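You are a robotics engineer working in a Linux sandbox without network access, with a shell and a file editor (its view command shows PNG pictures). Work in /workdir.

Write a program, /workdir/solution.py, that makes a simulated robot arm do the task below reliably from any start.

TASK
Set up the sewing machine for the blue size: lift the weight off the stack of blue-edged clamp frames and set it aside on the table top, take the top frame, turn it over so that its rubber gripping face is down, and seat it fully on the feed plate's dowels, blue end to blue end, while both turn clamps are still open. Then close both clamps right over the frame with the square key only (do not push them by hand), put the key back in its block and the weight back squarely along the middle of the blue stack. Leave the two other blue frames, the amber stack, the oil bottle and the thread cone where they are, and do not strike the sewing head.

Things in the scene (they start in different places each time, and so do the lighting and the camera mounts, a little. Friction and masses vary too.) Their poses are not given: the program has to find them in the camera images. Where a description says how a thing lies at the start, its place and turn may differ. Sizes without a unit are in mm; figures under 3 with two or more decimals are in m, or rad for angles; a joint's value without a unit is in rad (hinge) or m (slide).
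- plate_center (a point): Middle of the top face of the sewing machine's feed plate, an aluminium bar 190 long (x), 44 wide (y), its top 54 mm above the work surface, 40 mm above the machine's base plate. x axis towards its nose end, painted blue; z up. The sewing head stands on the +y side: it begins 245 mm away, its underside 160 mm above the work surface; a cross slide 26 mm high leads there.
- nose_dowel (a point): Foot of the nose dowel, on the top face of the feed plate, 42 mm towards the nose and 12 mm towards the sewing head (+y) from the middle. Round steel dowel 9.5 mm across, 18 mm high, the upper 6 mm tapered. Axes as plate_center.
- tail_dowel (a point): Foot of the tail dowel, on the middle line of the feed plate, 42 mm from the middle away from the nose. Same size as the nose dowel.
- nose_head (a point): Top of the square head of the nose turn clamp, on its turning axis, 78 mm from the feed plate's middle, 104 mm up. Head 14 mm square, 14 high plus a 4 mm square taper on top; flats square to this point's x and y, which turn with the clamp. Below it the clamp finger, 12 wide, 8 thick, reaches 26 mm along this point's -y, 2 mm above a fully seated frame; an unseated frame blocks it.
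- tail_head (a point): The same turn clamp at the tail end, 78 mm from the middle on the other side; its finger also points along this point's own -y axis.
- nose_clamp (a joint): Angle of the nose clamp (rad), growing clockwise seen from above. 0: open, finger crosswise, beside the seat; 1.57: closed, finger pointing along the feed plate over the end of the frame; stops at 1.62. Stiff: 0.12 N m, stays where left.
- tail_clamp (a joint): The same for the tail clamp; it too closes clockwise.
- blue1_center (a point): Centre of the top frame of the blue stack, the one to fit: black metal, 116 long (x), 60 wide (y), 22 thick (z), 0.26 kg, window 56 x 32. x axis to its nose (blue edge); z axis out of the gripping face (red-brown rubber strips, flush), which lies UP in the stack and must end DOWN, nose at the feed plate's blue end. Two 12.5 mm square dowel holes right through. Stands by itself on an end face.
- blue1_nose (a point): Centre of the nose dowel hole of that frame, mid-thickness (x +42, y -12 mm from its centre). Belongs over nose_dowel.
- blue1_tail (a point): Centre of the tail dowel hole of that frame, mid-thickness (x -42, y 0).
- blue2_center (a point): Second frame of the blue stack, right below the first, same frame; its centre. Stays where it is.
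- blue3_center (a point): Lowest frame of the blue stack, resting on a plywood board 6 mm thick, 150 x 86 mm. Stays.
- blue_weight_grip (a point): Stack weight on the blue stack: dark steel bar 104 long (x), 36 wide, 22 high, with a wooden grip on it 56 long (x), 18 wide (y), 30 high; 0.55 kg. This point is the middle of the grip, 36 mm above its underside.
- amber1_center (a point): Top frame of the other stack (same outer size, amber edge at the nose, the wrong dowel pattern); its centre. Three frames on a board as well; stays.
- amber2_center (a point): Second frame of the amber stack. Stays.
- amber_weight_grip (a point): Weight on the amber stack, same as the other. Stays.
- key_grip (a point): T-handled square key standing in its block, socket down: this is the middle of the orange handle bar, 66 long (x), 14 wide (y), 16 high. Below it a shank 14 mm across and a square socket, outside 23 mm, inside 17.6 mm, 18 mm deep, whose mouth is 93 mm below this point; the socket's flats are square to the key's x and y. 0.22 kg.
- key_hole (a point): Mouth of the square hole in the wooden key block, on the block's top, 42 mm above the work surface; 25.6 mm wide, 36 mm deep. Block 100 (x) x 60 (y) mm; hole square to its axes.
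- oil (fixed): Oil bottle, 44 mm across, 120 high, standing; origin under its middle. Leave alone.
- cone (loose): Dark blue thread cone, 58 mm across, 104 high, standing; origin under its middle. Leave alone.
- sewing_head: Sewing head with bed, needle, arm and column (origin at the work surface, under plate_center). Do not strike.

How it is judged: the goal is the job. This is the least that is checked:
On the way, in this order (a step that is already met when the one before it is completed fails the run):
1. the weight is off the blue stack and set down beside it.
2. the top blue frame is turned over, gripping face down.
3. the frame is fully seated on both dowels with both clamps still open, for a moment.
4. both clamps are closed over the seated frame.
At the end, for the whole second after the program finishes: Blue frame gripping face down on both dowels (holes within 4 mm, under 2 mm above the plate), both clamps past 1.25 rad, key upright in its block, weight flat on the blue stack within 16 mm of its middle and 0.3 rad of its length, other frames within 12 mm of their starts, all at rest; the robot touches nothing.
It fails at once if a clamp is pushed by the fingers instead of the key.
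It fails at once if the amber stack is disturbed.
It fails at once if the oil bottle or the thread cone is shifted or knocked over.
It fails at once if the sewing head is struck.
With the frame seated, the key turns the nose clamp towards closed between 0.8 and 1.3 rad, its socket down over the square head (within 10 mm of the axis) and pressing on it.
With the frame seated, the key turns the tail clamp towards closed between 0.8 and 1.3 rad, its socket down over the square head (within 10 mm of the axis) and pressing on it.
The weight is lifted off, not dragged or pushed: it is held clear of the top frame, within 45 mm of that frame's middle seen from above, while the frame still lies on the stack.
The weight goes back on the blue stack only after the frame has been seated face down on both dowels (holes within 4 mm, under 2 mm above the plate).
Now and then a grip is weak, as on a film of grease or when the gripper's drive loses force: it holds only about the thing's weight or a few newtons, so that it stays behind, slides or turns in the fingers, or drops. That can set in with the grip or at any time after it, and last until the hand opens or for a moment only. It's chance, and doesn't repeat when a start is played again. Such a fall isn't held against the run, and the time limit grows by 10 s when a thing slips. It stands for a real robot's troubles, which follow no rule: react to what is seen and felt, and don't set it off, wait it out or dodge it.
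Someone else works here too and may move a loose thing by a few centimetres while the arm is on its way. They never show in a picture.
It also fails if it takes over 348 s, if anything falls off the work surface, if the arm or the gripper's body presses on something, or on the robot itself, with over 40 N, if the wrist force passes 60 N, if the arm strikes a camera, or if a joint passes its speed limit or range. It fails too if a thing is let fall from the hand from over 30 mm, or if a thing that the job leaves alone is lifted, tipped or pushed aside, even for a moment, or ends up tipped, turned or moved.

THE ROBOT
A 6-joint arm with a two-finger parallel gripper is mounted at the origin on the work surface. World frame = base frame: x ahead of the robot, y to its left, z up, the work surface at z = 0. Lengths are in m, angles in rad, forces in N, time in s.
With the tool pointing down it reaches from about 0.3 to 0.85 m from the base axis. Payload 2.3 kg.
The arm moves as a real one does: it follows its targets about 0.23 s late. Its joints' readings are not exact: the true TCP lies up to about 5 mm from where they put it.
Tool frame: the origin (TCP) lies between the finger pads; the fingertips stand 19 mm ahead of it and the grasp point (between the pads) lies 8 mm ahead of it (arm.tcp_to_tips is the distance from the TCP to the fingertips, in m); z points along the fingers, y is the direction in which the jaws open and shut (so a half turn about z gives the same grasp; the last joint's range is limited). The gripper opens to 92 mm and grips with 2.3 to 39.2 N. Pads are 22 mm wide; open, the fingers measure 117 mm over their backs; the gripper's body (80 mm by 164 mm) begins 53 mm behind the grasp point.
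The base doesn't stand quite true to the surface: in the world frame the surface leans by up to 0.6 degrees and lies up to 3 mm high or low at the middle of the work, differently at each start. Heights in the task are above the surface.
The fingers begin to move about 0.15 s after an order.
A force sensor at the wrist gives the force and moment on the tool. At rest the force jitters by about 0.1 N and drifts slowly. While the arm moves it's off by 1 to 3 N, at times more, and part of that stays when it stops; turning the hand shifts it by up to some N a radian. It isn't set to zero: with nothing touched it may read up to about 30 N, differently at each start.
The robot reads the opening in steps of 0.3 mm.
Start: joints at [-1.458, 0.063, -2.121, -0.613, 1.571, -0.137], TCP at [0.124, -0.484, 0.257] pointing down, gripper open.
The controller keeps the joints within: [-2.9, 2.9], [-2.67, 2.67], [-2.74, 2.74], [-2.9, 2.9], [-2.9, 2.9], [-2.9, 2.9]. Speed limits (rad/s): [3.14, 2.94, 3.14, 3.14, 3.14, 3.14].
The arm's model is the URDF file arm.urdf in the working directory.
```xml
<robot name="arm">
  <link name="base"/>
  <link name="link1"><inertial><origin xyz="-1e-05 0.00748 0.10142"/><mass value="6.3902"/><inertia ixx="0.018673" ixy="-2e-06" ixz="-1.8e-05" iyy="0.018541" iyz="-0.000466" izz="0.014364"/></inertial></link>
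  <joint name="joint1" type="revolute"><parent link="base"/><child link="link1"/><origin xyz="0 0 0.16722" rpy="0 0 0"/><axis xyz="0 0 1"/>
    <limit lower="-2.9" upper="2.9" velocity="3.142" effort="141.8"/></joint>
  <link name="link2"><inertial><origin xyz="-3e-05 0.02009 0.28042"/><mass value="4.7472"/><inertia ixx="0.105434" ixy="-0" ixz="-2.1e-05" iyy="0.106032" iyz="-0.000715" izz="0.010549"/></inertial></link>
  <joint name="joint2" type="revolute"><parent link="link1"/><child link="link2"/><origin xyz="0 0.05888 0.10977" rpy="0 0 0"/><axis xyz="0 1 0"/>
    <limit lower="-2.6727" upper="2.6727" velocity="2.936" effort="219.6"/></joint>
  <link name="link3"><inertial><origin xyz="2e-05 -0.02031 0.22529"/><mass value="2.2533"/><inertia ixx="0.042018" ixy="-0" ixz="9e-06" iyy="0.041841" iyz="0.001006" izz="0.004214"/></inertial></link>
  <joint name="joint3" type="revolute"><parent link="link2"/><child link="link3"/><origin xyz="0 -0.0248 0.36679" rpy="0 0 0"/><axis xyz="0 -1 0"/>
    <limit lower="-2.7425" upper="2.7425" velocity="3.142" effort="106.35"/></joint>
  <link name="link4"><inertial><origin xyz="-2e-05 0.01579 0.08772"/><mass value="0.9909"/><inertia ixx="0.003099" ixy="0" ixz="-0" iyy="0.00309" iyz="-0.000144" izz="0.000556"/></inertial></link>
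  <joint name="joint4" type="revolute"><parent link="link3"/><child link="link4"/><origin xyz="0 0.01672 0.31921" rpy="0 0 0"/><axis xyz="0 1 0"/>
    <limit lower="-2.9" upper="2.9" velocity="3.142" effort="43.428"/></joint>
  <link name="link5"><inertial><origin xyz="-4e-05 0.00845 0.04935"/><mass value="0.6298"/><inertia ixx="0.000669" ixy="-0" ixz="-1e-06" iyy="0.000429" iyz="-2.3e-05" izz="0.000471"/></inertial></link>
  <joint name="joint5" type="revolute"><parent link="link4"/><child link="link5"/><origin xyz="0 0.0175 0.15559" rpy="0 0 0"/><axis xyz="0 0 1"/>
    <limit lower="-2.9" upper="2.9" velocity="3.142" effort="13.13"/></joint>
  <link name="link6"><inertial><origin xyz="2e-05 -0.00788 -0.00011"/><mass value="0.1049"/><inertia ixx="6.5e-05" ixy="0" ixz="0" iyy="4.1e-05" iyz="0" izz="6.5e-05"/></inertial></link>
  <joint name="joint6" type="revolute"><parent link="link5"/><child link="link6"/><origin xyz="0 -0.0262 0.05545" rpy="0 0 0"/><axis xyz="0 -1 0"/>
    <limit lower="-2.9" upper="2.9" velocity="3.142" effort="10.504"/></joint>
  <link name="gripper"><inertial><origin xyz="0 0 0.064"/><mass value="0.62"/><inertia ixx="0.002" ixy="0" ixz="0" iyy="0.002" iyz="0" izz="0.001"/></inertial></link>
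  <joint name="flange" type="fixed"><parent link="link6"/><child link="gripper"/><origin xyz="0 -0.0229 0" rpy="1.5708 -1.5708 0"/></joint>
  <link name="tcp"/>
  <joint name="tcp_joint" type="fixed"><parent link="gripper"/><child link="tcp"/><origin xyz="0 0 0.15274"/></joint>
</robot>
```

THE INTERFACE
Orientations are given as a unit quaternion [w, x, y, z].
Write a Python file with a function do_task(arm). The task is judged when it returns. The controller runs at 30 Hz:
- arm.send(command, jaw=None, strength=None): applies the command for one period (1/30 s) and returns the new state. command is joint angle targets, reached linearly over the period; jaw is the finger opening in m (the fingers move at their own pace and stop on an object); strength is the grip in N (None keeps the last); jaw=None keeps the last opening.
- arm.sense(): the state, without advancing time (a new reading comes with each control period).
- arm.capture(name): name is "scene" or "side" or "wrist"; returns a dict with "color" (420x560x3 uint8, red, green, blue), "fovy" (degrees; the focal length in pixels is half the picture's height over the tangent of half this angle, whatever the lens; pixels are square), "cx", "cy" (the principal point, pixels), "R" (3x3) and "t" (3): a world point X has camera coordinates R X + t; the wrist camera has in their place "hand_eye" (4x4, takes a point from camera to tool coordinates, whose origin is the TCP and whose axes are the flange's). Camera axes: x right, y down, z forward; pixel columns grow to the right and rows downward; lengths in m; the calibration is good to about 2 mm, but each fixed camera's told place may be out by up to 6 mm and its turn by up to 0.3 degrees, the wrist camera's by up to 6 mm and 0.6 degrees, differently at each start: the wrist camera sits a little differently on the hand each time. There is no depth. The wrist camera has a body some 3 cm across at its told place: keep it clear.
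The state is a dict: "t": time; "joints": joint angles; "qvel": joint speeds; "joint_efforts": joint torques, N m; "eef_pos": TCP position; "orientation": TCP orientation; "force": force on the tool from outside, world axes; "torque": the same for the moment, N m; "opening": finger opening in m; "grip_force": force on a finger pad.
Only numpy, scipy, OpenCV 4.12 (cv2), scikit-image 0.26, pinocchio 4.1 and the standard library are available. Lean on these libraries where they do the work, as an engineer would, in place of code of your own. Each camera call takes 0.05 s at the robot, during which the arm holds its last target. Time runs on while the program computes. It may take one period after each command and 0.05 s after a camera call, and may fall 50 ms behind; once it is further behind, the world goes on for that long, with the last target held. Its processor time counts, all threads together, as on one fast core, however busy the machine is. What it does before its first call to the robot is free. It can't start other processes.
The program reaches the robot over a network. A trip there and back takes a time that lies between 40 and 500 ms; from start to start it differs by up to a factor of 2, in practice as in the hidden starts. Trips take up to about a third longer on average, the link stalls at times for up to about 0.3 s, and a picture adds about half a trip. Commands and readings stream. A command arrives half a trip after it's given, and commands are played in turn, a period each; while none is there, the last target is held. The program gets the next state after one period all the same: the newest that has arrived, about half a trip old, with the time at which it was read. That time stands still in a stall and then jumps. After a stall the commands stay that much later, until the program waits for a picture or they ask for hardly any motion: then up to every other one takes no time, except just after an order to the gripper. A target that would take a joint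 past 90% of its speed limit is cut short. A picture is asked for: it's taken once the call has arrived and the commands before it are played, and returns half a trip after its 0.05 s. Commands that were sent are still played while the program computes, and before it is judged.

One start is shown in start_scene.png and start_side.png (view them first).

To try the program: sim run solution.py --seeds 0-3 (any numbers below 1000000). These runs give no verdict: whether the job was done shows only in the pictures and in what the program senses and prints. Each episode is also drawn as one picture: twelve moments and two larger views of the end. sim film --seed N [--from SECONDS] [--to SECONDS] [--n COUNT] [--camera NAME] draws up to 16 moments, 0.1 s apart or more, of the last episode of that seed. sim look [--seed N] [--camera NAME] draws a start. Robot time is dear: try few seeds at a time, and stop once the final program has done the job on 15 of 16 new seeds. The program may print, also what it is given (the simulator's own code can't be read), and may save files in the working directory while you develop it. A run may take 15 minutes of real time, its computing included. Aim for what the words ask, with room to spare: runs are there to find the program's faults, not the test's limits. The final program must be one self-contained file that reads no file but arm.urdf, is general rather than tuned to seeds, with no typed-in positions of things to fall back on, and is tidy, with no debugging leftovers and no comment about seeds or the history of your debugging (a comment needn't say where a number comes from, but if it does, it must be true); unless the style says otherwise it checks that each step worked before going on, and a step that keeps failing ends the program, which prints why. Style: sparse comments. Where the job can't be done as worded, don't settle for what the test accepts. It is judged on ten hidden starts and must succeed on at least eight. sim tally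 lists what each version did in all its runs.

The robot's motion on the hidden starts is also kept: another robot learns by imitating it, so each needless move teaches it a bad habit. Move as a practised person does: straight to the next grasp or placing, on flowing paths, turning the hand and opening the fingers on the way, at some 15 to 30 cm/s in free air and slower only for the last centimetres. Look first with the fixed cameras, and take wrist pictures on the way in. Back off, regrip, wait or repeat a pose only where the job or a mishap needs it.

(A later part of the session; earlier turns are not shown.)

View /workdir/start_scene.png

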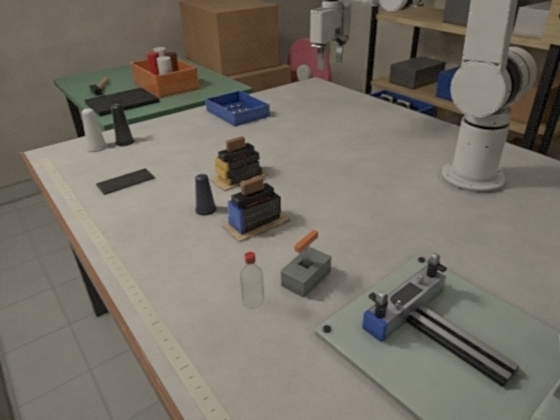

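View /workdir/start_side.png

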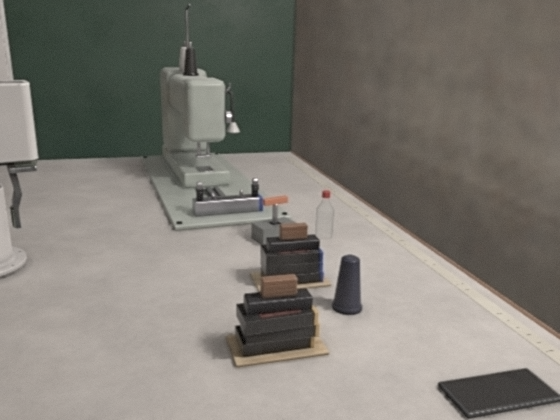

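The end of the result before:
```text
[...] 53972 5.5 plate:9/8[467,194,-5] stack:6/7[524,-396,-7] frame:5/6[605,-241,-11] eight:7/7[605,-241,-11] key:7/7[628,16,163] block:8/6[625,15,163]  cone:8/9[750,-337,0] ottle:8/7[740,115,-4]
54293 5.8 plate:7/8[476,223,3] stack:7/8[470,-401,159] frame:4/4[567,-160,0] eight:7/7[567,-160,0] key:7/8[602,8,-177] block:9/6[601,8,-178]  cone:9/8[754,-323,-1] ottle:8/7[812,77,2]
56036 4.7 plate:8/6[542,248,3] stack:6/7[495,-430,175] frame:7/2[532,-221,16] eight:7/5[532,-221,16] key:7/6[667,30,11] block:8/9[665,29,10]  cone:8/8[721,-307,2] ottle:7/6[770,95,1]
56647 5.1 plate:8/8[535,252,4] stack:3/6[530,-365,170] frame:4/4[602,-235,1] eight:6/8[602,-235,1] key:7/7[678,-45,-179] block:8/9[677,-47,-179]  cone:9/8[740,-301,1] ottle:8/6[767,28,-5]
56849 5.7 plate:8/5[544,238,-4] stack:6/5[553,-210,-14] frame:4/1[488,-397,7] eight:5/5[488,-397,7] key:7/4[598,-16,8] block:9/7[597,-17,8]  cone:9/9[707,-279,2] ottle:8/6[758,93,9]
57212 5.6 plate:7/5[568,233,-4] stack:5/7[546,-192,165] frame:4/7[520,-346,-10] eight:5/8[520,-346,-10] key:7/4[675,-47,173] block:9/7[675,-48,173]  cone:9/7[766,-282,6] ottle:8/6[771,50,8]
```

```bash
cd /workdir && cat > dev/t24.py <<'E'
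from sv import *
import cProfile,pstats
D=dict(starts())
cProfile.run("surveyed(D['g0'])",'/tmp/p');pstats.Stats('/tmp/p').sort_stats('cumtime').print_stats(14)
f=World.find;sg=World.sightings
def F(s,*a,**k):
    t=time.process_time();r=f(s,*a,**k);print('  ',a[2],round(time.process_time()-t,2),[(show(T)[[0,1,5]].round().tolist(),round(float(x),2)) for T,x in r]);return r
def S(s,*a):
    r=sg(s,*a);print(len(r),end=' ');return r
World.find=F;World.sightings=S
for n in('g17','g21','g38'):
    try:surveyed(D[n])
    except Failure as e:print(e)
sheet([cv2.resize(D['g17'][c]['color'],None,fx=1.6,fy=1.6) for c in('scene','side')],2)
E
python dev/t24.py 2>&1 | cut -c1-260
```

View /workdir/pics/z.png

```text
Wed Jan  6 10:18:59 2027    /tmp/p

         317010 function calls (316640 primitive calls) in 6.082 seconds

   Ordered by: cumulative time
   List reduced from 339 to 14 due to restriction <14>

   ncalls  tottime  percall  cumtime  percall filename:lineno(function)
        1    0.000    0.000    6.082    6.082 {built-in method builtins.exec}
        1    0.000    0.000    6.082    6.082 <string>:1(<module>)
        1    0.000    0.000    6.082    6.082 /workdir/dev/sv.py:8(surveyed)
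        1    0.001    0.001    6.081    6.081 /workdir/solution.py:1137(survey)
        6    0.002    0.000    5.397    0.900 /workdir/solution.py:1144(found)
        6    0.007    0.001    3.905    0.651 /workdir/solution.py:726(find)
      353    0.384    0.001    3.851    0.011 /workdir/solution.py:485(likeness)
       33    0.081    0.002    3.629    0.110 /workdir/solution.py:693(search)
     1110    1.381    0.001    2.917    0.003 /workdir/solution.py:457(hidden)
      877    0.012    0.000    2.167    0.002 /workdir/solution.py:492(unhidden)
       61    0.118    0.002    1.625    0.027 /workdir/solution.py:531(align)
       57    0.004    0.000    1.567    0.027 /workdir/solution.py:674(trial)
    34963    1.545    0.000    1.545    0.000 {method 'reduce' of 'numpy.ufunc' objects}
      182    0.038    0.000    0.806    0.004 /workdir/solution.py:478(visible_edges)


7 1    blue 0.56 [([565.0, 238.0, 5.0], 0.98), ([497.0, -227.0, 20.0], 0.67), ([433.0, 476.0, 26.0], 0.37), ([277.0, -920.0, 100.0], 0.32), ([605.0, 395.0, -55.0], 0.31)]
10 14    warm 0.85 [([559.0, -419.0, 13.0], 1.13), ([557.0, -420.0, -167.0], 1.06), ([537.0, -193.0, 5.0], 0.98), ([531.0, -189.0, -176.0], 0.92), ([533.0, -185.0, -9.0], 0.83)]
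8 12    warm 0.84 [([535.0, -196.0, 6.0], 1.01), ([532.0, -192.0, -175.0], 0.97), ([532.0, -189.0, -174.0], 0.93), ([534.0, -188.0, -16.0], 0.81), ([605.0, -23.0, 126.0], 0.56)]
6 12    warm 0.74 [([608.0, -19.0, 128.0], 0.62), ([608.0, -19.0, 127.0], 0.61), ([545.0, -138.0, 8.0], 0.3), ([458.0, -578.0, 106.0], 0.07), ([452.0, -593.0, 101.0], 0.04)]
the key is not to be seen
4 3    blue 0.45 [([481.0, 231.0, 0.0], 1.09), ([483.0, 235.0, -0.0], 1.04), ([459.0, -427.0, -12.0], 0.57), ([434.0, -527.0, 18.0], 0.53)]
6 6    warm 0.77 [([479.0, -464.0, 174.0], 1.3), ([480.0, -462.0, 174.0], 1.25), ([602.0, -212.0, -178.0], 1.15), ([600.0, -210.0, 175.0], 1.11), ([672.0, -19.0, 157.0], 0.53)]
4 4    warm 0.78 [([602.0, -209.0, 180.0], 1.16), ([601.0, -209.0, 177.0], 1.12), ([672.0, -28.0, -20.0], 0.54), ([672.0, -19.0, 157.0], 0.53), ([666.0, -31.0, -13.0], 0.5)]
2 6    warm 0.66 [([669.0, -23.0, -176.0], 1.32), ([670.0, -23.0, -178.0], 1.31), ([488.0, -431.0, -155.0], 0.25), ([627.0, -174.0, -165.0], 0.14), ([608.0, -174.0, -11.0], 0.13)]
6 11    dark 0.6 [([723.0, -323.0, -5.0], 1.76), ([724.0, -320.0, 7.0], 1.74), ([734.0, -298.0, 5.0], 1.13), ([703.0, -365.0, -1.0], 0.96), ([560.0, 297.0, -2.0], -0.05)]
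2 4    red 0.31 [([768.0, 14.0, 0.0], 1.22), ([649.0, -40.0, -6.0], 0.07)]
6 4    blue 0.56 [([485.0, 225.0, -3.0], 0.95), ([492.0, 242.0, -10.0], 0.8), ([479.0, -438.0, 7.0], 0.56), ([509.0, -362.0, -7.0], 0.52), ([325.0, -949.0, 117.0], 0.31)]
9 12    warm 0.81 [([531.0, -391.0, 172.0], 1.21), ([532.0, -390.0, 171.0], 1.19), ([532.0, -386.0, -9.0], 1.16), ([596.0, -205.0, -174.0], 0.97), ([597.0, -194.0, 175.0], 0.85)]
7 8    warm 0.81 [([597.0, -201.0, -176.0], 1.06), ([599.0, -194.0, 175.0], 0.89), ([600.0, -192.0, -10.0], 0.84), ([651.0, -38.0, -179.0], 0.52), ([662.0, -44.0, -15.0], 0.5)]
5 9    warm 0.72 [([659.0, -41.0, 177.0], 0.88), ([662.0, -31.0, 7.0], 0.8), ([658.0, -42.0, -159.0], 0.74), ([608.0, -159.0, -166.0], 0.47), ([542.0, -356.0, 26.0], 0.38)]
8 12    dark 0.62 [([733.0, -324.0, 6.0], 1.59), ([735.0, -322.0, 4.0], 1.59), ([743.0, -301.0, -2.0], 1.03), ([718.0, -359.0, 1.0], 0.99), ([609.0, -144.0, -7.0], 0.48)]
5 2    red 0.54 [([732.0, 79.0, -5.0], 0.81), ([732.0, 81.0, 2.0], 0.8), ([562.0, -323.0, 2.0], 0.02), ([639.0, -140.0, -3.0], 0.01)]
```

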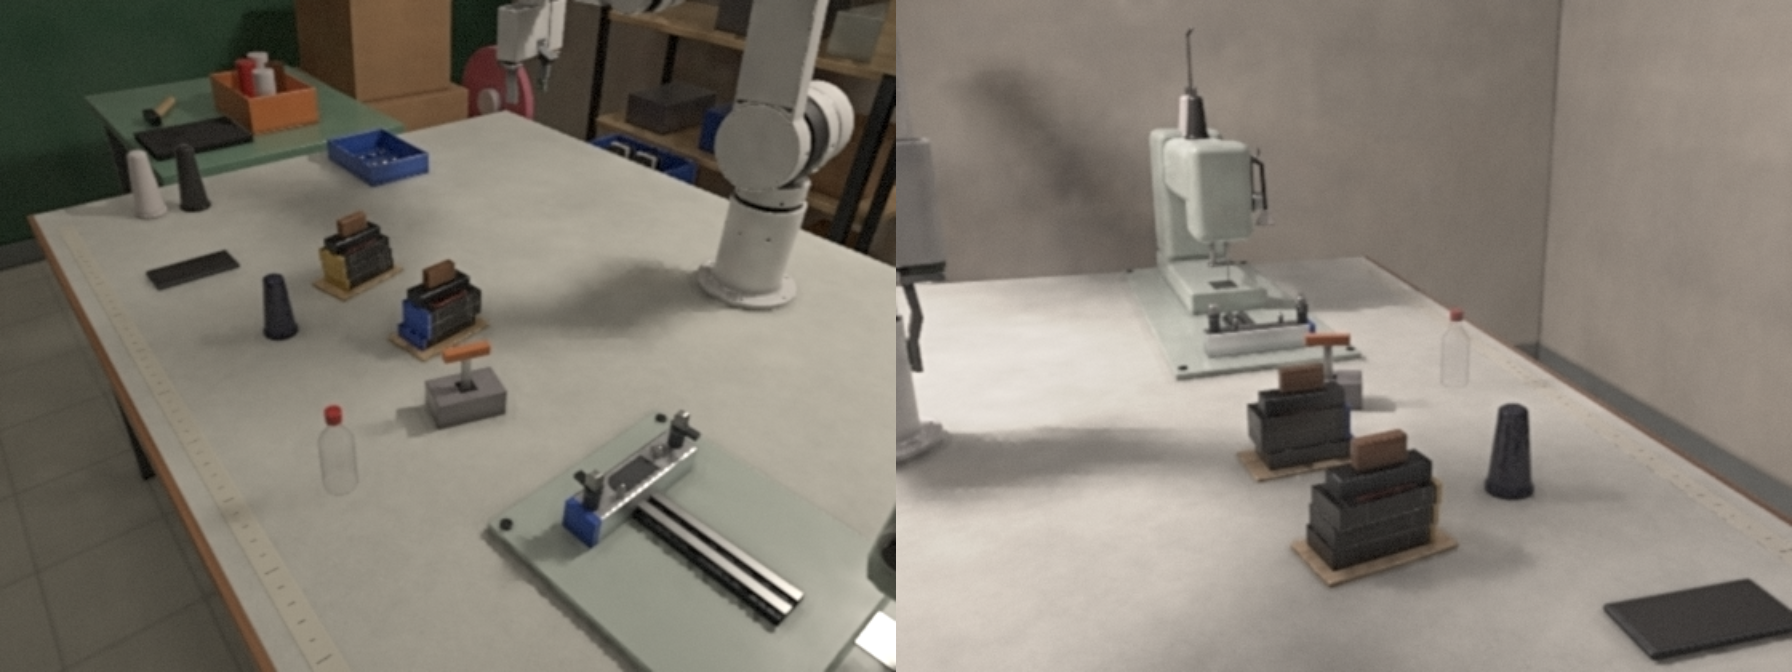

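```bash
cd /workdir && PYTHONPATH=dev python - <<'E'
from ed import *
p='src/c_vision.py'
edit(p,(between(p,'    out = np.zeros(len(points), bool)','def facing'),'''    if not len(points) or not blockers:
        return np.zeros(len(points), bool)
    poses = np.repeat([T for T, _ in blockers], [len(boxes) for _, boxes in blockers], 0)
    R, t, boxes = poses[:, :3, :3], poses[:, :3, 3], np.concatenate([boxes for _, boxes in blockers])
    centres, middle = (R @ boxes.mean(1)[..., None])[..., 0] + t, points.mean(0)
    aside = norm(centres - np.clip(centres @ middle / (middle @ middle), 0, 1)[:, None] * middle, axis=1)
    near = aside < norm(boxes[:, 1] - boxes[:, 0], axis=1) / 2 + norm(points - middle, axis=1).max()
    walls = boxes[near] + [[0.4 * MM], [-0.4 * MM]] + t[near, None] @ R[near]
    steps = (1 / (R[near].transpose(2, 0, 1) @ points.T + 1e-12)).astype(np.float32)
    a, b = walls.transpose(1, 2, 0)[..., None].astype(np.float32) * steps
    enter, leave = np.minimum(a, b).max(0), np.maximum(a, b).min(0)
    return ((enter < leave) & (leave > 0) & (enter < 1 - 1.5 * MM / norm(points, axis=1))).any(0)


'''))
p='src/d_world.py'
edit(p,(between(p,'        turns = np.array([level','        chosen = []'),'''        turns = np.array([level((0, 0, 0), a) for a in np.arange(turns) * 2 * np.pi / turns])
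        jitter = np.array([rigid(12 * MM * way) for way in (0 * EX, EX, -EX, EY, -EY)])
        starts = []
        for rest in rests:
            at = carry(rest, mark)
            about_mark = ((jitter[:, None] if around is None else np.eye(4)) @ turns @ rigid(-at) @ rest).reshape(-1, 4, 4)
            for point in np.concatenate([self.sightings(v, colour, at[2], around) for v in views]):
                poses = rigid(point) @ about_mark
                score = sum(likeness(v, shape, inv(self.camera(v)) @ poses, None, 2.5) for v in views)
                starts.append((score.max(), poses[score.argmax()]))
'''),
('''        found = [self.search(views, shape, T, planar(15 * MM, 0.15), rounds=4, count=100) for T in chosen]
        return sorted(found, key=lambda f: -f[1])
''','''        return [self.search(views, shape, T, planar(15 * MM, 0.2), rounds=4, count=120) for T in chosen]
'''),
('"""Poses of a shape, best first, whose point mark shows as a coloured blob; rests are the ways it may lie."""','"""Scored poses of a shape whose point mark shows as a coloured blob; rests are the ways it may lie."""'))
p='src/f_job.py'
edit(p,('world.find([scene, side], shape, colour, np.array(mark) * MM, [rigid(height * MM * EZ)], 5, turns)','world.find([scene], shape, colour, np.array(mark) * MM, [rigid(height * MM * EZ)], 4, turns)'),
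('''                T, fit = world.trial(scene, Thing(name, shape), T, planar(5 * MM, 0.05) + RESTING)
''','''                T, _ = world.search([scene], shape, T, planar(8 * MM, 0.05), rounds=2, count=150, blur=1.0)
                T, fit = world.trial(scene, Thing(name, shape), T, planar(5 * MM, 0.05) + RESTING)
'''),('for T, score in poses:','for T, score in sorted(poses, key=lambda pose: -pose[1])[:2]:'))
E
python dev/sv.py
```

```text
g0 2.0 plate:8/6[528,243,-5] stack:6/7[547,-153,-21] frame:4/2[503,-362,-18] eight:7/4[503,-362,-18] key:7/6[602,33,160] block:8/8[600,32,160]  cone:8/8[707,-304,0] ottle:8/5[758,97,0]
g1 1.8 plate:9/7[569,213,5] stack:7/6[531,-219,176] frame:4/6[461,-385,0] eight:6/8[461,-385,0] key:6/7[687,52,165] block:9/8[684,49,167]  cone:8/8[722,-298,7] ottle:8/6[810,17,-2]
g2 2.2 plate:8/4[462,212,1] stack:7/4[586,-161,15] frame:6/5[471,-432,-20] eight:6/8[471,-432,-20] key:6/6[622,-8,23] block:9/6[621,-10,22]  cone:8/8[704,-294,2] ottle:8/7[736,96,1]
g3 2.2 plate:7/6[580,224,-5] stack:7/6[621,-150,-30] frame:6/5[458,-366,12] eight:7/7[458,-366,12] key:8/6[652,34,161] block:9/5[651,33,161]  cone:9/8[738,-307,-16] ottle:8/6[793,14,-12]
g4 2.0 plate:8/8[561,230,-5] stack:6/7[544,-218,176] frame:5/6[536,-368,-15] eight:6/7[536,-368,-15] key:8/6[598,-1,26] block:9/6[597,-2,25]  cone:9/8[732,-328,-18] ottle:7/5[749,93,-2]
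g5 2.2 plate:8/5[581,241,-2] stack:6/6[494,-349,-170] frame:6/3[541,-183,-8] eight:8/7[541,-183,-8] key:7/7[696,58,160] block:9/7[694,56,160]  cone:9/8[720,-261,-1] ottle:8/7[791,10,-20]
g6 2.2 plate:8/8[492,248,-1] stack:6/6[548,-379,-148] frame:5/4[632,-193,-1] eight:7/7[632,-193,-1] key:5/4[684,-38,-164] block:9/10[683,-40,-164]  cone:9/8[716,-305,-6] ottle:8/5[831,4,-13]
g7 2.4 plate:8/8[535,221,-3] stack:7/5[553,-186,162] frame:4/4[488,-375,11] eight:7/7[488,-375,11] key:6/6[702,-14,178] block:8/8[701,-16,178]  cone:9/8[751,-276,0] ottle:8/5[733,80,-2]
g15 2.0 plate:8/6[606,208,1] stack:6/5[531,-152,-167] frame:5/7[514,-397,-5] eight:6/7[514,-397,-5] key:8/7[670,-22,164] block:8/6[670,-23,164]  cone:9/8[681,-275,-7] ottle:7/6[789,32,-7]
g16 1.9 plate:8/7[560,213,-5] stack:6/6[501,-397,179] frame:6/4[581,-176,20] eight:7/7[581,-176,20] key:6/5[652,-46,-171] block:9/9[651,-48,-172]  cone:9/8[730,-286,-3] ottle:8/7[782,37,9]
g17 2.3 plate:7/5[561,235,4] stack:6/6[558,-420,-166] frame:5/5[533,-192,4] eight:6/7[533,-192,4] key:6/4[620,-21,-16] block:8/8[617,-24,-16]  cone:8/3[748,-354,-18] ottle:8/1[828,1,-5]
g18 2.0 plate:8/7[510,200,-2] stack:7/6[551,-169,-17] frame:5/6[482,-365,9] eight:5/7[482,-365,9] key:7/8[655,19,-2] block:9/7[653,17,-2]  cone:8/8[718,-266,-12] ottle:7/7[762,99,-4]
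g19 1.9 plate:8/7[514,226,-5] stack:6/6[509,-375,-173] frame:5/4[623,-156,4] eight:7/7[623,-156,4] key:7/8[658,-2,178] block:8/0[657,-2,178]  cone:9/8[709,-313,-11] ottle:8/8[802,92,-6]
g20 2.4 plate:9/6[558,220,0] stack:6/7[500,-436,-20] frame:6/2[627,-160,-1] eight:6/4[627,-160,-1] key:6/2[646,0,149] block:9/7[644,-2,149]  cone:9/8[721,-282,0] ottle:9/6[795,93,-7]
g21 1.8 plate:8/8[478,232,0] stack:7/6[601,-209,-179] frame:4/7[479,-462,-6] eight:6/7[479,-462,-6] key:7/6[671,-21,-174] block:8/7[670,-23,-174]  cone:9/8[725,-322,1] ottle:8/6[769,14,-2]
g22 2.0 plate:8/5[501,186,3] stack:6/6[604,-226,169] frame:4/5[517,-412,14] eight:7/7[517,-412,14] key:6/4[688,30,-174] block:9/7[687,28,-175]  cone:8/8[760,-318,-21] ottle:7/6[830,39,-5]
g23 2.1 plate:7/4[551,252,-2] stack:5/6[530,-207,-172] frame:5/6[492,-350,23] eight:7/5[492,-350,23] key:6/2[634,-57,-163] block:9/4[633,-59,-163]  cone:9/6[723,-281,0] ottle:8/0[769,38,-12]
g24 2.0 plate:8/7[468,215,-2] stack:6/8[529,-377,-1] frame:5/6[614,-246,-7] eight:6/8[614,-246,-7] key:8/6[656,33,21] block:8/8[656,33,20]  cone:9/8[751,-335,-17] ottle:7/7[773,64,-4]
g25 1.9 plate:8/6[576,212,0] stack:6/6[523,-416,-172] frame:5/4[515,-205,6] eight:7/7[515,-205,6] key:7/8[665,-39,-7] block:9/8[663,-42,-9]  cone:9/9[715,-333,-17] ottle:8/6[768,51,-8]
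g26 2.1 plate:7/8[524,175,2] stack:6/6[505,-390,-167] frame:5/4[620,-208,16] eight:7/7[620,-208,16] key:7/7[664,9,-12] block:9/7[664,8,-12]  cone:9/8[731,-299,-20] ottle:8/7[786,-7,-15]
g27 2.1 plate:8/7[521,221,-6] stack:6/6[496,-367,21] frame:7/6[568,-153,-10] eight:7/7[568,-153,-10] key:6/6[633,4,-170] block:9/9[633,4,-170]  cone:9/8[709,-351,-5] ottle:8/7[784,67,-9]
g28 2.0 plate:8/8[488,170,1] stack:7/7[562,-145,16] frame:5/6[429,-328,-11] eight:6/7[429,-328,-11] key:6/8[658,-34,161] block:8/7[658,-35,161]  cone:9/8[721,-309,1] ottle:7/5[776,51,1]
g29 2.1 plate:8/7[496,242,2] stack:6/6[535,-430,174] frame:7/1[553,-208,-8] eight:7/7[553,-208,-8] key:5/6[594,6,176] block:8/8[592,4,176]  cone:9/8[757,-269,2] ottle:8/7[771,74,-8]
g30 2.0 plate:8/8[514,225,4] stack:7/5[561,-187,-171] frame:5/6[526,-350,4] eight:7/8[526,-350,4] key:6/7[600,-64,17] block:9/9[600,-64,17]  cone:9/8[738,-285,-3] ottle:8/7[839,2,-2]
g31 2.1 plate:8/7[563,242,5] stack:6/6[565,-212,-176] frame:4/7[547,-372,6] eight:6/7[547,-372,6] key:6/6[694,-60,-170] block:8/9[693,-62,-171]  cone:8/8[690,-327,-1] ottle:8/5[776,58,11]
g32 2.4 plate:8/6[583,252,-2] stack:6/5[551,-210,-178] frame:4/5[537,-354,0] eight:6/6[537,-354,0] key:6/5[656,25,10] block:9/7[654,23,10]  cone:9/8[755,-299,-18] ottle:8/8[783,25,-9]
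g33 2.2 plate:8/4[575,210,-3] stack:6/5[598,-198,26] frame:4/6[533,-360,16] eight:7/7[533,-360,16] key:7/5[627,34,33] block:9/5[625,32,32]  cone:9/8[725,-294,-20] ottle:8/7[784,46,-10]
g34 2.4 plate:8/5[518,226,-4] stack:5/5[509,-369,-168] frame:7/6[645,-199,-23] eight:5/7[645,-199,-23] key:8/6[557,63,6] block:9/8[556,61,5]  cone:8/7[724,-349,-6] ottle:8/5[775,43,-7]
g35 2.1 plate:8/6[498,222,2] stack:6/6[491,-422,162] frame:6/4[600,-231,2] eight:6/6[600,-231,2] key:8/6[681,55,31] block:9/3[680,54,30]  cone:8/8[722,-326,-5] ottle:8/5[794,24,-5]
g36 2.3 plate:8/7[562,240,-4] stack:5/6[552,-388,0] frame:6/6[641,-200,-17] eight:7/6[641,-200,-17] key:6/6[649,-25,17] block:9/7[648,-28,16]  cone:8/9[767,-278,-5] ottle:7/5[734,72,-5]
g37 2.2 plate:7/7[531,245,0] stack:7/6[548,-192,-157] frame:3/6[523,-384,-1] eight:6/7[523,-384,-1] key:6/6[595,83,35] block:8/8[594,81,35]  cone:8/8[724,-307,0] ottle:8/7[794,69,-14]
g38 2.3 plate:8/4[478,225,-4] stack:6/6[599,-198,-175] frame:5/7[533,-389,-7] eight:6/8[533,-389,-7] key:6/4[655,-38,178] block:8/9[654,-40,178]  cone:8/9[730,-324,2] ottle:8/2[732,82,1]
52490 2.1 plate:8/7[485,243,-3] stack:6/6[585,-193,21] frame:5/5[494,-403,-19] eight:7/7[494,-403,-19] key:5/6[684,-34,179] block:8/8[682,-36,179]  cone:9/8[753,-303,1] ottle:8/6[755,53,12]
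53972 2.0 plate:9/8[467,194,-5] stack:6/7[523,-396,-7] frame:5/6[605,-241,-11] eight:7/7[605,-241,-11] key:7/7[628,16,163] block:8/6[625,15,163]  cone:8/8[750,-337,-15] ottle:9/8[740,115,4]
54293 1.9 plate:7/8[476,223,3] stack:7/8[470,-401,158] frame:3/4[566,-160,0] eight:7/7[566,-160,0] key:7/8[602,8,-177] block:9/6[601,8,-178]  cone:9/8[754,-323,-6] ottle:9/7[812,77,-8]
56036 1.9 plate:8/6[542,248,3] stack:6/7[496,-430,175] frame:7/2[533,-221,15] eight:7/5[533,-221,15] key:7/6[667,30,11] block:8/9[666,29,10]  cone:8/8[721,-307,0] ottle:8/5[770,95,-6]
56647 1.8 plate:8/8[535,252,4] stack:3/6[530,-366,170] frame:4/4[603,-235,1] eight:6/8[603,-235,1] key:7/7[678,-45,-179] block:8/8[677,-47,-179]  cone:9/8[740,-301,-8] ottle:8/6[767,28,-9]
56849 2.2 plate:8/5[544,238,-4] stack:6/5[552,-211,164] frame:4/1[488,-398,8] eight:5/5[488,-398,8] key:7/4[598,-16,-172] block:9/7[597,-18,-172]  cone:9/9[707,-279,-18] ottle:8/6[758,93,-1]
57212 1.7 plate:7/5[568,233,-4] stack:6/7[546,-193,-17] frame:3/7[521,-345,-10] eight:5/9[521,-345,-10] key:7/4[676,-47,173] block:9/7[675,-48,173]  cone:9/7[766,-282,-15] ottle:8/6[771,50,2]
```

```bash
cd /workdir && cat > dev/dry.py <<'E'
from sv import *
import multiprocessing as mp,io,contextlib
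def one(a):
    n,d=a;j=surveyed(d);r=j.robot;L=[];out=[]
    class A:
        def send(s,c,jaw,st):
            L.append(r.q.copy());return dict(joints=r.q,force=np.array(d['state']['force']),opening=jaw or j.w,grip_force=1,t=0)
    r.arm=A();j.survey=lambda:None;r.look=lambda:r.wait(.9);j.track=j.track_held=j.track_machine=j.track_clamp=lambda *a:True;j.blueness=j.rubber_shows=lambda *a:1
    ch=j.choose;cpu=[]
    def c(*a,**k):
        t=time.process_time();x=ch(*a,**k);cpu.append(time.process_time()-t)
        if x:j.w=x[0].width;out.append(f"{a[0].name[0]}{[i for i,p in enumerate(a[1]) if any(g is x[0] for g in p)][0]}")
        return x
    j.choose=c;ar=r.arch;tr=r.travel;H=[];last=[0];mins=[]
    def arch(s,e,h,st=False):last[0]=(h,st);return ar(s,e,h,st)
    def travel(*a,**k):
        i=len(L);jaw=r.jaw;tr(*a,**k);H.append(f'{last[0][0]*100:.0f}'+'s'*last[0][1])
        load=(r.held.shape,j.world.local(r.held)) if r.held else None
        mins.append(r.clearances(L[i+18::3] or L[-1:],r.grasp.width if r.held else r.jaw,load).min())
    r.arch=arch;r.travel=travel;f=io.StringIO()
    with contextlib.redirect_stdout(f):
        try:j.run()
        except Failure as e:print(e)
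    Q=np.array(L);P=np.array([CHAIN.forward(q)[:3,3] for q in Q]);v=norm(np.diff(P,axis=0),axis=1)*30
    return f"{n} {len(L)/30:.0f}s len {v.sum()/30:.2f} vmax {v.max():.2f} qd {np.abs(np.diff(Q,axis=0)).max()*30:.1f} q6 {np.abs(np.diff(Q[:,5])).sum():.1f} [{Q[:,5].min():.1f},{Q[:,5].max():.1f}] cpu {max(cpu):.1f} clr {min(mins)*1000:.0f}@{np.argmin(mins)} {' '.join(out)} | {' '.join(H)} {f.getvalue()[:300]!r}"
if __name__=='__main__':
    with mp.Pool(4) as p:
        for s in p.map(one,list(starts())):print(s)
E
nproc; time python dev/dry.py
```

```text
4
g0 78s len 4.57 vmax 0.28 qd 1.8 q6 12.8 [-1.0,2.3] cpu 0.2 clr 6@9 w0 f0 f1 f1 k0 w0 | 0 5 0 8 8 0 0 0 0 0 0 2 0 ''
g1 79s len 4.61 vmax 0.28 qd 1.7 q6 14.4 [-1.3,2.0] cpu 0.2 clr 6@9 w0 f0 f1 f1 k0 w0 | 0 5 0 8s 8 0 0 0 0 0 0 2 0 ''
g2 78s len 4.58 vmax 0.28 qd 1.8 q6 14.6 [-1.1,2.7] cpu 0.4 clr 8@7 w0 f0 f1 f1 k0 w0 | 0 3 0 3 5 0 0 0 0 0 0 2 0 ''
g3 77s len 4.56 vmax 0.28 qd 1.8 q6 16.0 [-1.1,2.2] cpu 0.2 clr 6@9 w0 f0 f1 f1 k0 w0 | 0 3 0 2 5 2 0 0 0 0 0 2 0 ''
g4 78s len 4.73 vmax 0.28 qd 1.8 q6 14.3 [-1.1,2.6] cpu 0.2 clr 8@7 w0 f0 f1 f1 k0 w0 | 0 3 0 12s 8s 2 0 0 0 0 0 0 0 ''
g5 79s len 4.66 vmax 0.30 qd 1.8 q6 12.3 [-1.1,2.2] cpu 0.2 clr 6@9 w0 f0 f1 f1 k0 w0 | 0 3 0 3 5 2 0 0 0 0 0 3 0 ''
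g6 80s len 5.32 vmax 0.29 qd 1.8 q6 14.5 [-1.1,2.8] cpu 0.5 clr 8@7 w0 f0 f1 f1 k0 w0 | 0 2 0 3 0 0 0 0 0 0 0 0 0 ''
g7 79s len 4.87 vmax 0.28 qd 1.7 q6 15.7 [-1.1,2.2] cpu 0.2 clr 6@9 w0 f0 f1 f1 k0 w0 | 0 3 0 8 8 2 0 0 0 0 3 2 0 ''
g15 78s len 4.84 vmax 0.31 qd 1.8 q6 13.7 [-1.2,2.1] cpu 0.2 clr 7@9 w0 f0 f1 f1 k0 w0 | 0 3 0 12s 3 0 0 0 0 0 5 0 0 ''
g16 79s len 5.08 vmax 0.29 qd 1.8 q6 14.8 [-1.1,2.2] cpu 0.2 clr 8@7 w0 f0 f1 f1 k0 w0 | 0 2 0 3 5 2 0 0 0 0 0 0 0 ''
g17 78s len 4.65 vmax 0.30 qd 1.8 q6 13.1 [-1.2,2.1] cpu 0.3 clr 8@7 w0 f0 f1 f1 k0 w0 | 0 3 0 3 5 0 0 0 0 0 0 0 0 ''
g18 78s len 4.67 vmax 0.28 qd 1.7 q6 15.3 [-1.1,2.2] cpu 0.3 clr 6@9 w0 f0 f1 f1 k0 w0 | 0 5 0 5 12s 0 0 0 0 0 3 2 0 ''
g19 80s len 5.39 vmax 0.29 qd 1.8 q6 12.9 [-1.1,2.2] cpu 0.2 clr 7@9 w0 f0 f1 f1 k0 w0 | 0 2 0 3 12s 0 0 0 0 0 0 0 0 ''
g20 79s len 5.22 vmax 0.29 qd 1.8 q6 12.3 [-1.2,2.2] cpu 0.2 clr 8@7 w0 f0 f1 f1 k0 w0 | 0 2 0 3 5 0 0 0 0 0 0 0 0 ''
g21 79s len 4.92 vmax 0.28 qd 1.7 q6 15.0 [-1.1,2.2] cpu 0.5 clr 8@7 w0 f0 f1 f1 k0 w0 | 0 3 0 3 8 0 0 0 0 0 0 0 0 ''
g22 79s len 4.85 vmax 0.29 qd 1.7 q6 16.0 [-1.3,2.1] cpu 0.3 clr 6@9 w0 f0 f1 f1 k0 w0 | 0 2 0 5 5 0 0 0 0 0 0 0 0 ''
g23 78s len 4.82 vmax 0.29 qd 1.8 q6 18.2 [-1.3,2.7] cpu 0.2 clr 8@7 w0 f0 f1 f1 k0 w0 | 0 5 0 12s 8s 2 0 0 0 0 3 2 0 ''
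g24 79s len 5.04 vmax 0.30 qd 1.7 q6 13.2 [-1.1,2.8] cpu 0.4 clr 5@9 w0 f0 f1 f1 k0 w0 | 0 5 0 0 2 0 0 0 0 0 0 5 0 ''
g25 78s len 4.77 vmax 0.29 qd 1.8 q6 13.6 [-1.2,2.1] cpu 0.2 clr 8@7 w0 f0 f1 f1 k0 w0 | 0 2 0 3 3 0 0 0 0 0 0 0 0 ''
g26 79s len 5.15 vmax 0.29 qd 1.7 q6 12.8 [-1.3,2.1] cpu 0.4 clr 6@9 w0 f0 f1 f1 k0 w0 | 0 2 0 2 2 0 0 0 0 0 0 0 0 ''
g27 79s len 5.09 vmax 0.28 qd 1.8 q6 12.1 [-1.0,2.3] cpu 0.2 clr 7@9 w0 f0 f1 f1 k0 w0 | 0 0 0 3 12s 2 0 0 0 0 0 0 0 ''
g28 78s len 4.49 vmax 0.28 qd 1.7 q6 13.5 [-1.3,2.1] cpu 0.2 clr 6@9 w0 f0 f1 f1 k0 w0 | 0 3 0 3 8 0 0 0 0 0 3 2 0 ''
g29 79s len 4.83 vmax 0.29 qd 1.8 q6 12.6 [-1.1,2.2] cpu 0.4 clr 7@9 w0 f0 f1 f1 k0 w0 | 0 2 0 5 8s 2 0 0 0 0 0 0 0 ''
g30 78s len 4.83 vmax 0.29 qd 1.8 q6 14.9 [-1.2,2.1] cpu 0.4 clr 8@7 w0 f0 f1 f1 k0 w0 | 0 3 0 8 5 0 0 0 0 0 3 0 0 ''
g31 80s len 5.12 vmax 0.28 qd 1.7 q6 15.0 [-1.2,2.1] cpu 0.2 clr 8@7 w0 f0 f1 f1 k0 w0 | 0 3 0 12s 8 0 0 0 0 0 3 0 0 ''
g32 78s len 4.78 vmax 0.28 qd 1.8 q6 14.5 [-1.1,2.2] cpu 0.2 clr 8@7 w0 f0 f1 f1 k0 w0 | 0 3 0 12s 5 0 0 0 0 0 0 0 0 ''
g33 77s len 4.63 vmax 0.29 qd 1.6 q6 16.8 [-1.2,2.6] cpu 0.3 clr 8@7 w0 f0 f1 f1 k0 w0 | 0 3 0 8 3 0 0 0 0 2 0 0 0 ''
g34 79s len 5.18 vmax 0.30 qd 1.8 q6 11.9 [-1.1,2.2] cpu 0.2 clr 8@7 w0 f0 f1 f1 k0 w0 | 0 5 0 3 12s 0 0 0 0 2 0 3 0 ''
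g35 78s len 4.96 vmax 0.29 qd 1.6 q6 13.5 [-1.2,2.6] cpu 0.4 clr 8@7 w0 f0 f1 f1 k0 w0 | 0 2 0 2 2 0 0 0 0 2 0 0 0 ''
g36 79s len 5.10 vmax 0.29 qd 1.8 q6 13.4 [-1.1,2.8] cpu 0.2 clr 8@7 w0 f0 f1 f1 k0 w0 | 0 2 0 3 5s 2 0 0 0 0 0 0 0 ''
g37 78s len 4.63 vmax 0.29 qd 1.8 q6 15.5 [-1.1,2.6] cpu 0.3 clr 8@7 w0 f0 f1 f1 k0 w0 | 0 3 0 12s 8 2 0 0 0 2 0 0 0 ''
g38 80s len 4.97 vmax 0.29 qd 1.7 q6 14.2 [-1.0,2.2] cpu 0.5 clr 8@7 w0 f0 f1 f1 k0 w0 | 0 3 0 8 8 0 0 0 0 0 0 0 0 ''
52490 79s len 4.89 vmax 0.28 qd 1.7 q6 13.4 [-1.0,2.3] cpu 0.7 clr 8@7 w0 f0 f1 f1 k0 w0 | 0 3 0 2 5 0 0 0 0 0 0 0 0 ''
53972 79s len 5.13 vmax 0.30 qd 1.7 q6 11.3 [-1.1,2.2] cpu 0.6 clr 6@9 w0 f0 f1 f1 k0 w0 | 0 3 0 2 3 0 0 0 0 0 0 5 0 ''
54293 79s len 4.89 vmax 0.29 qd 1.7 q6 12.7 [-1.2,2.1] cpu 0.7 clr 7@9 w0 f0 f1 f1 k0 w0 | 0 2 0 3 3 0 0 0 0 0 0 0 0 ''
56036 78s len 4.66 vmax 0.29 qd 1.8 q6 14.7 [-1.2,2.1] cpu 0.4 clr 7@9 w0 f0 f1 f1 k0 w0 | 0 3 0 3 5 0 0 0 0 0 0 2 0 ''
56647 79s len 5.15 vmax 0.30 qd 1.7 q6 13.0 [-1.2,2.1] cpu 0.3 clr 8@7 w0 f0 f1 f1 k0 w0 | 0 3 0 3 5 0 0 0 0 0 0 3 0 ''
56849 77s len 4.60 vmax 0.28 qd 1.8 q6 15.6 [-1.1,2.2] cpu 0.3 clr 8@7 w0 f0 f1 f1 k0 w0 | 0 3 0 8 5 0 0 0 0 0 0 0 0 ''
57212 79s len 4.86 vmax 0.28 qd 1.8 q6 13.3 [-1.1,2.2] cpu 0.5 clr 8@7 w0 f0 f1 f1 k0 w0 | 0 3 0 12s 3 0 0 0 0 0 3 2 0 ''

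real	1m12.793s
user	3m12.990s
sys	0m3.574s
```

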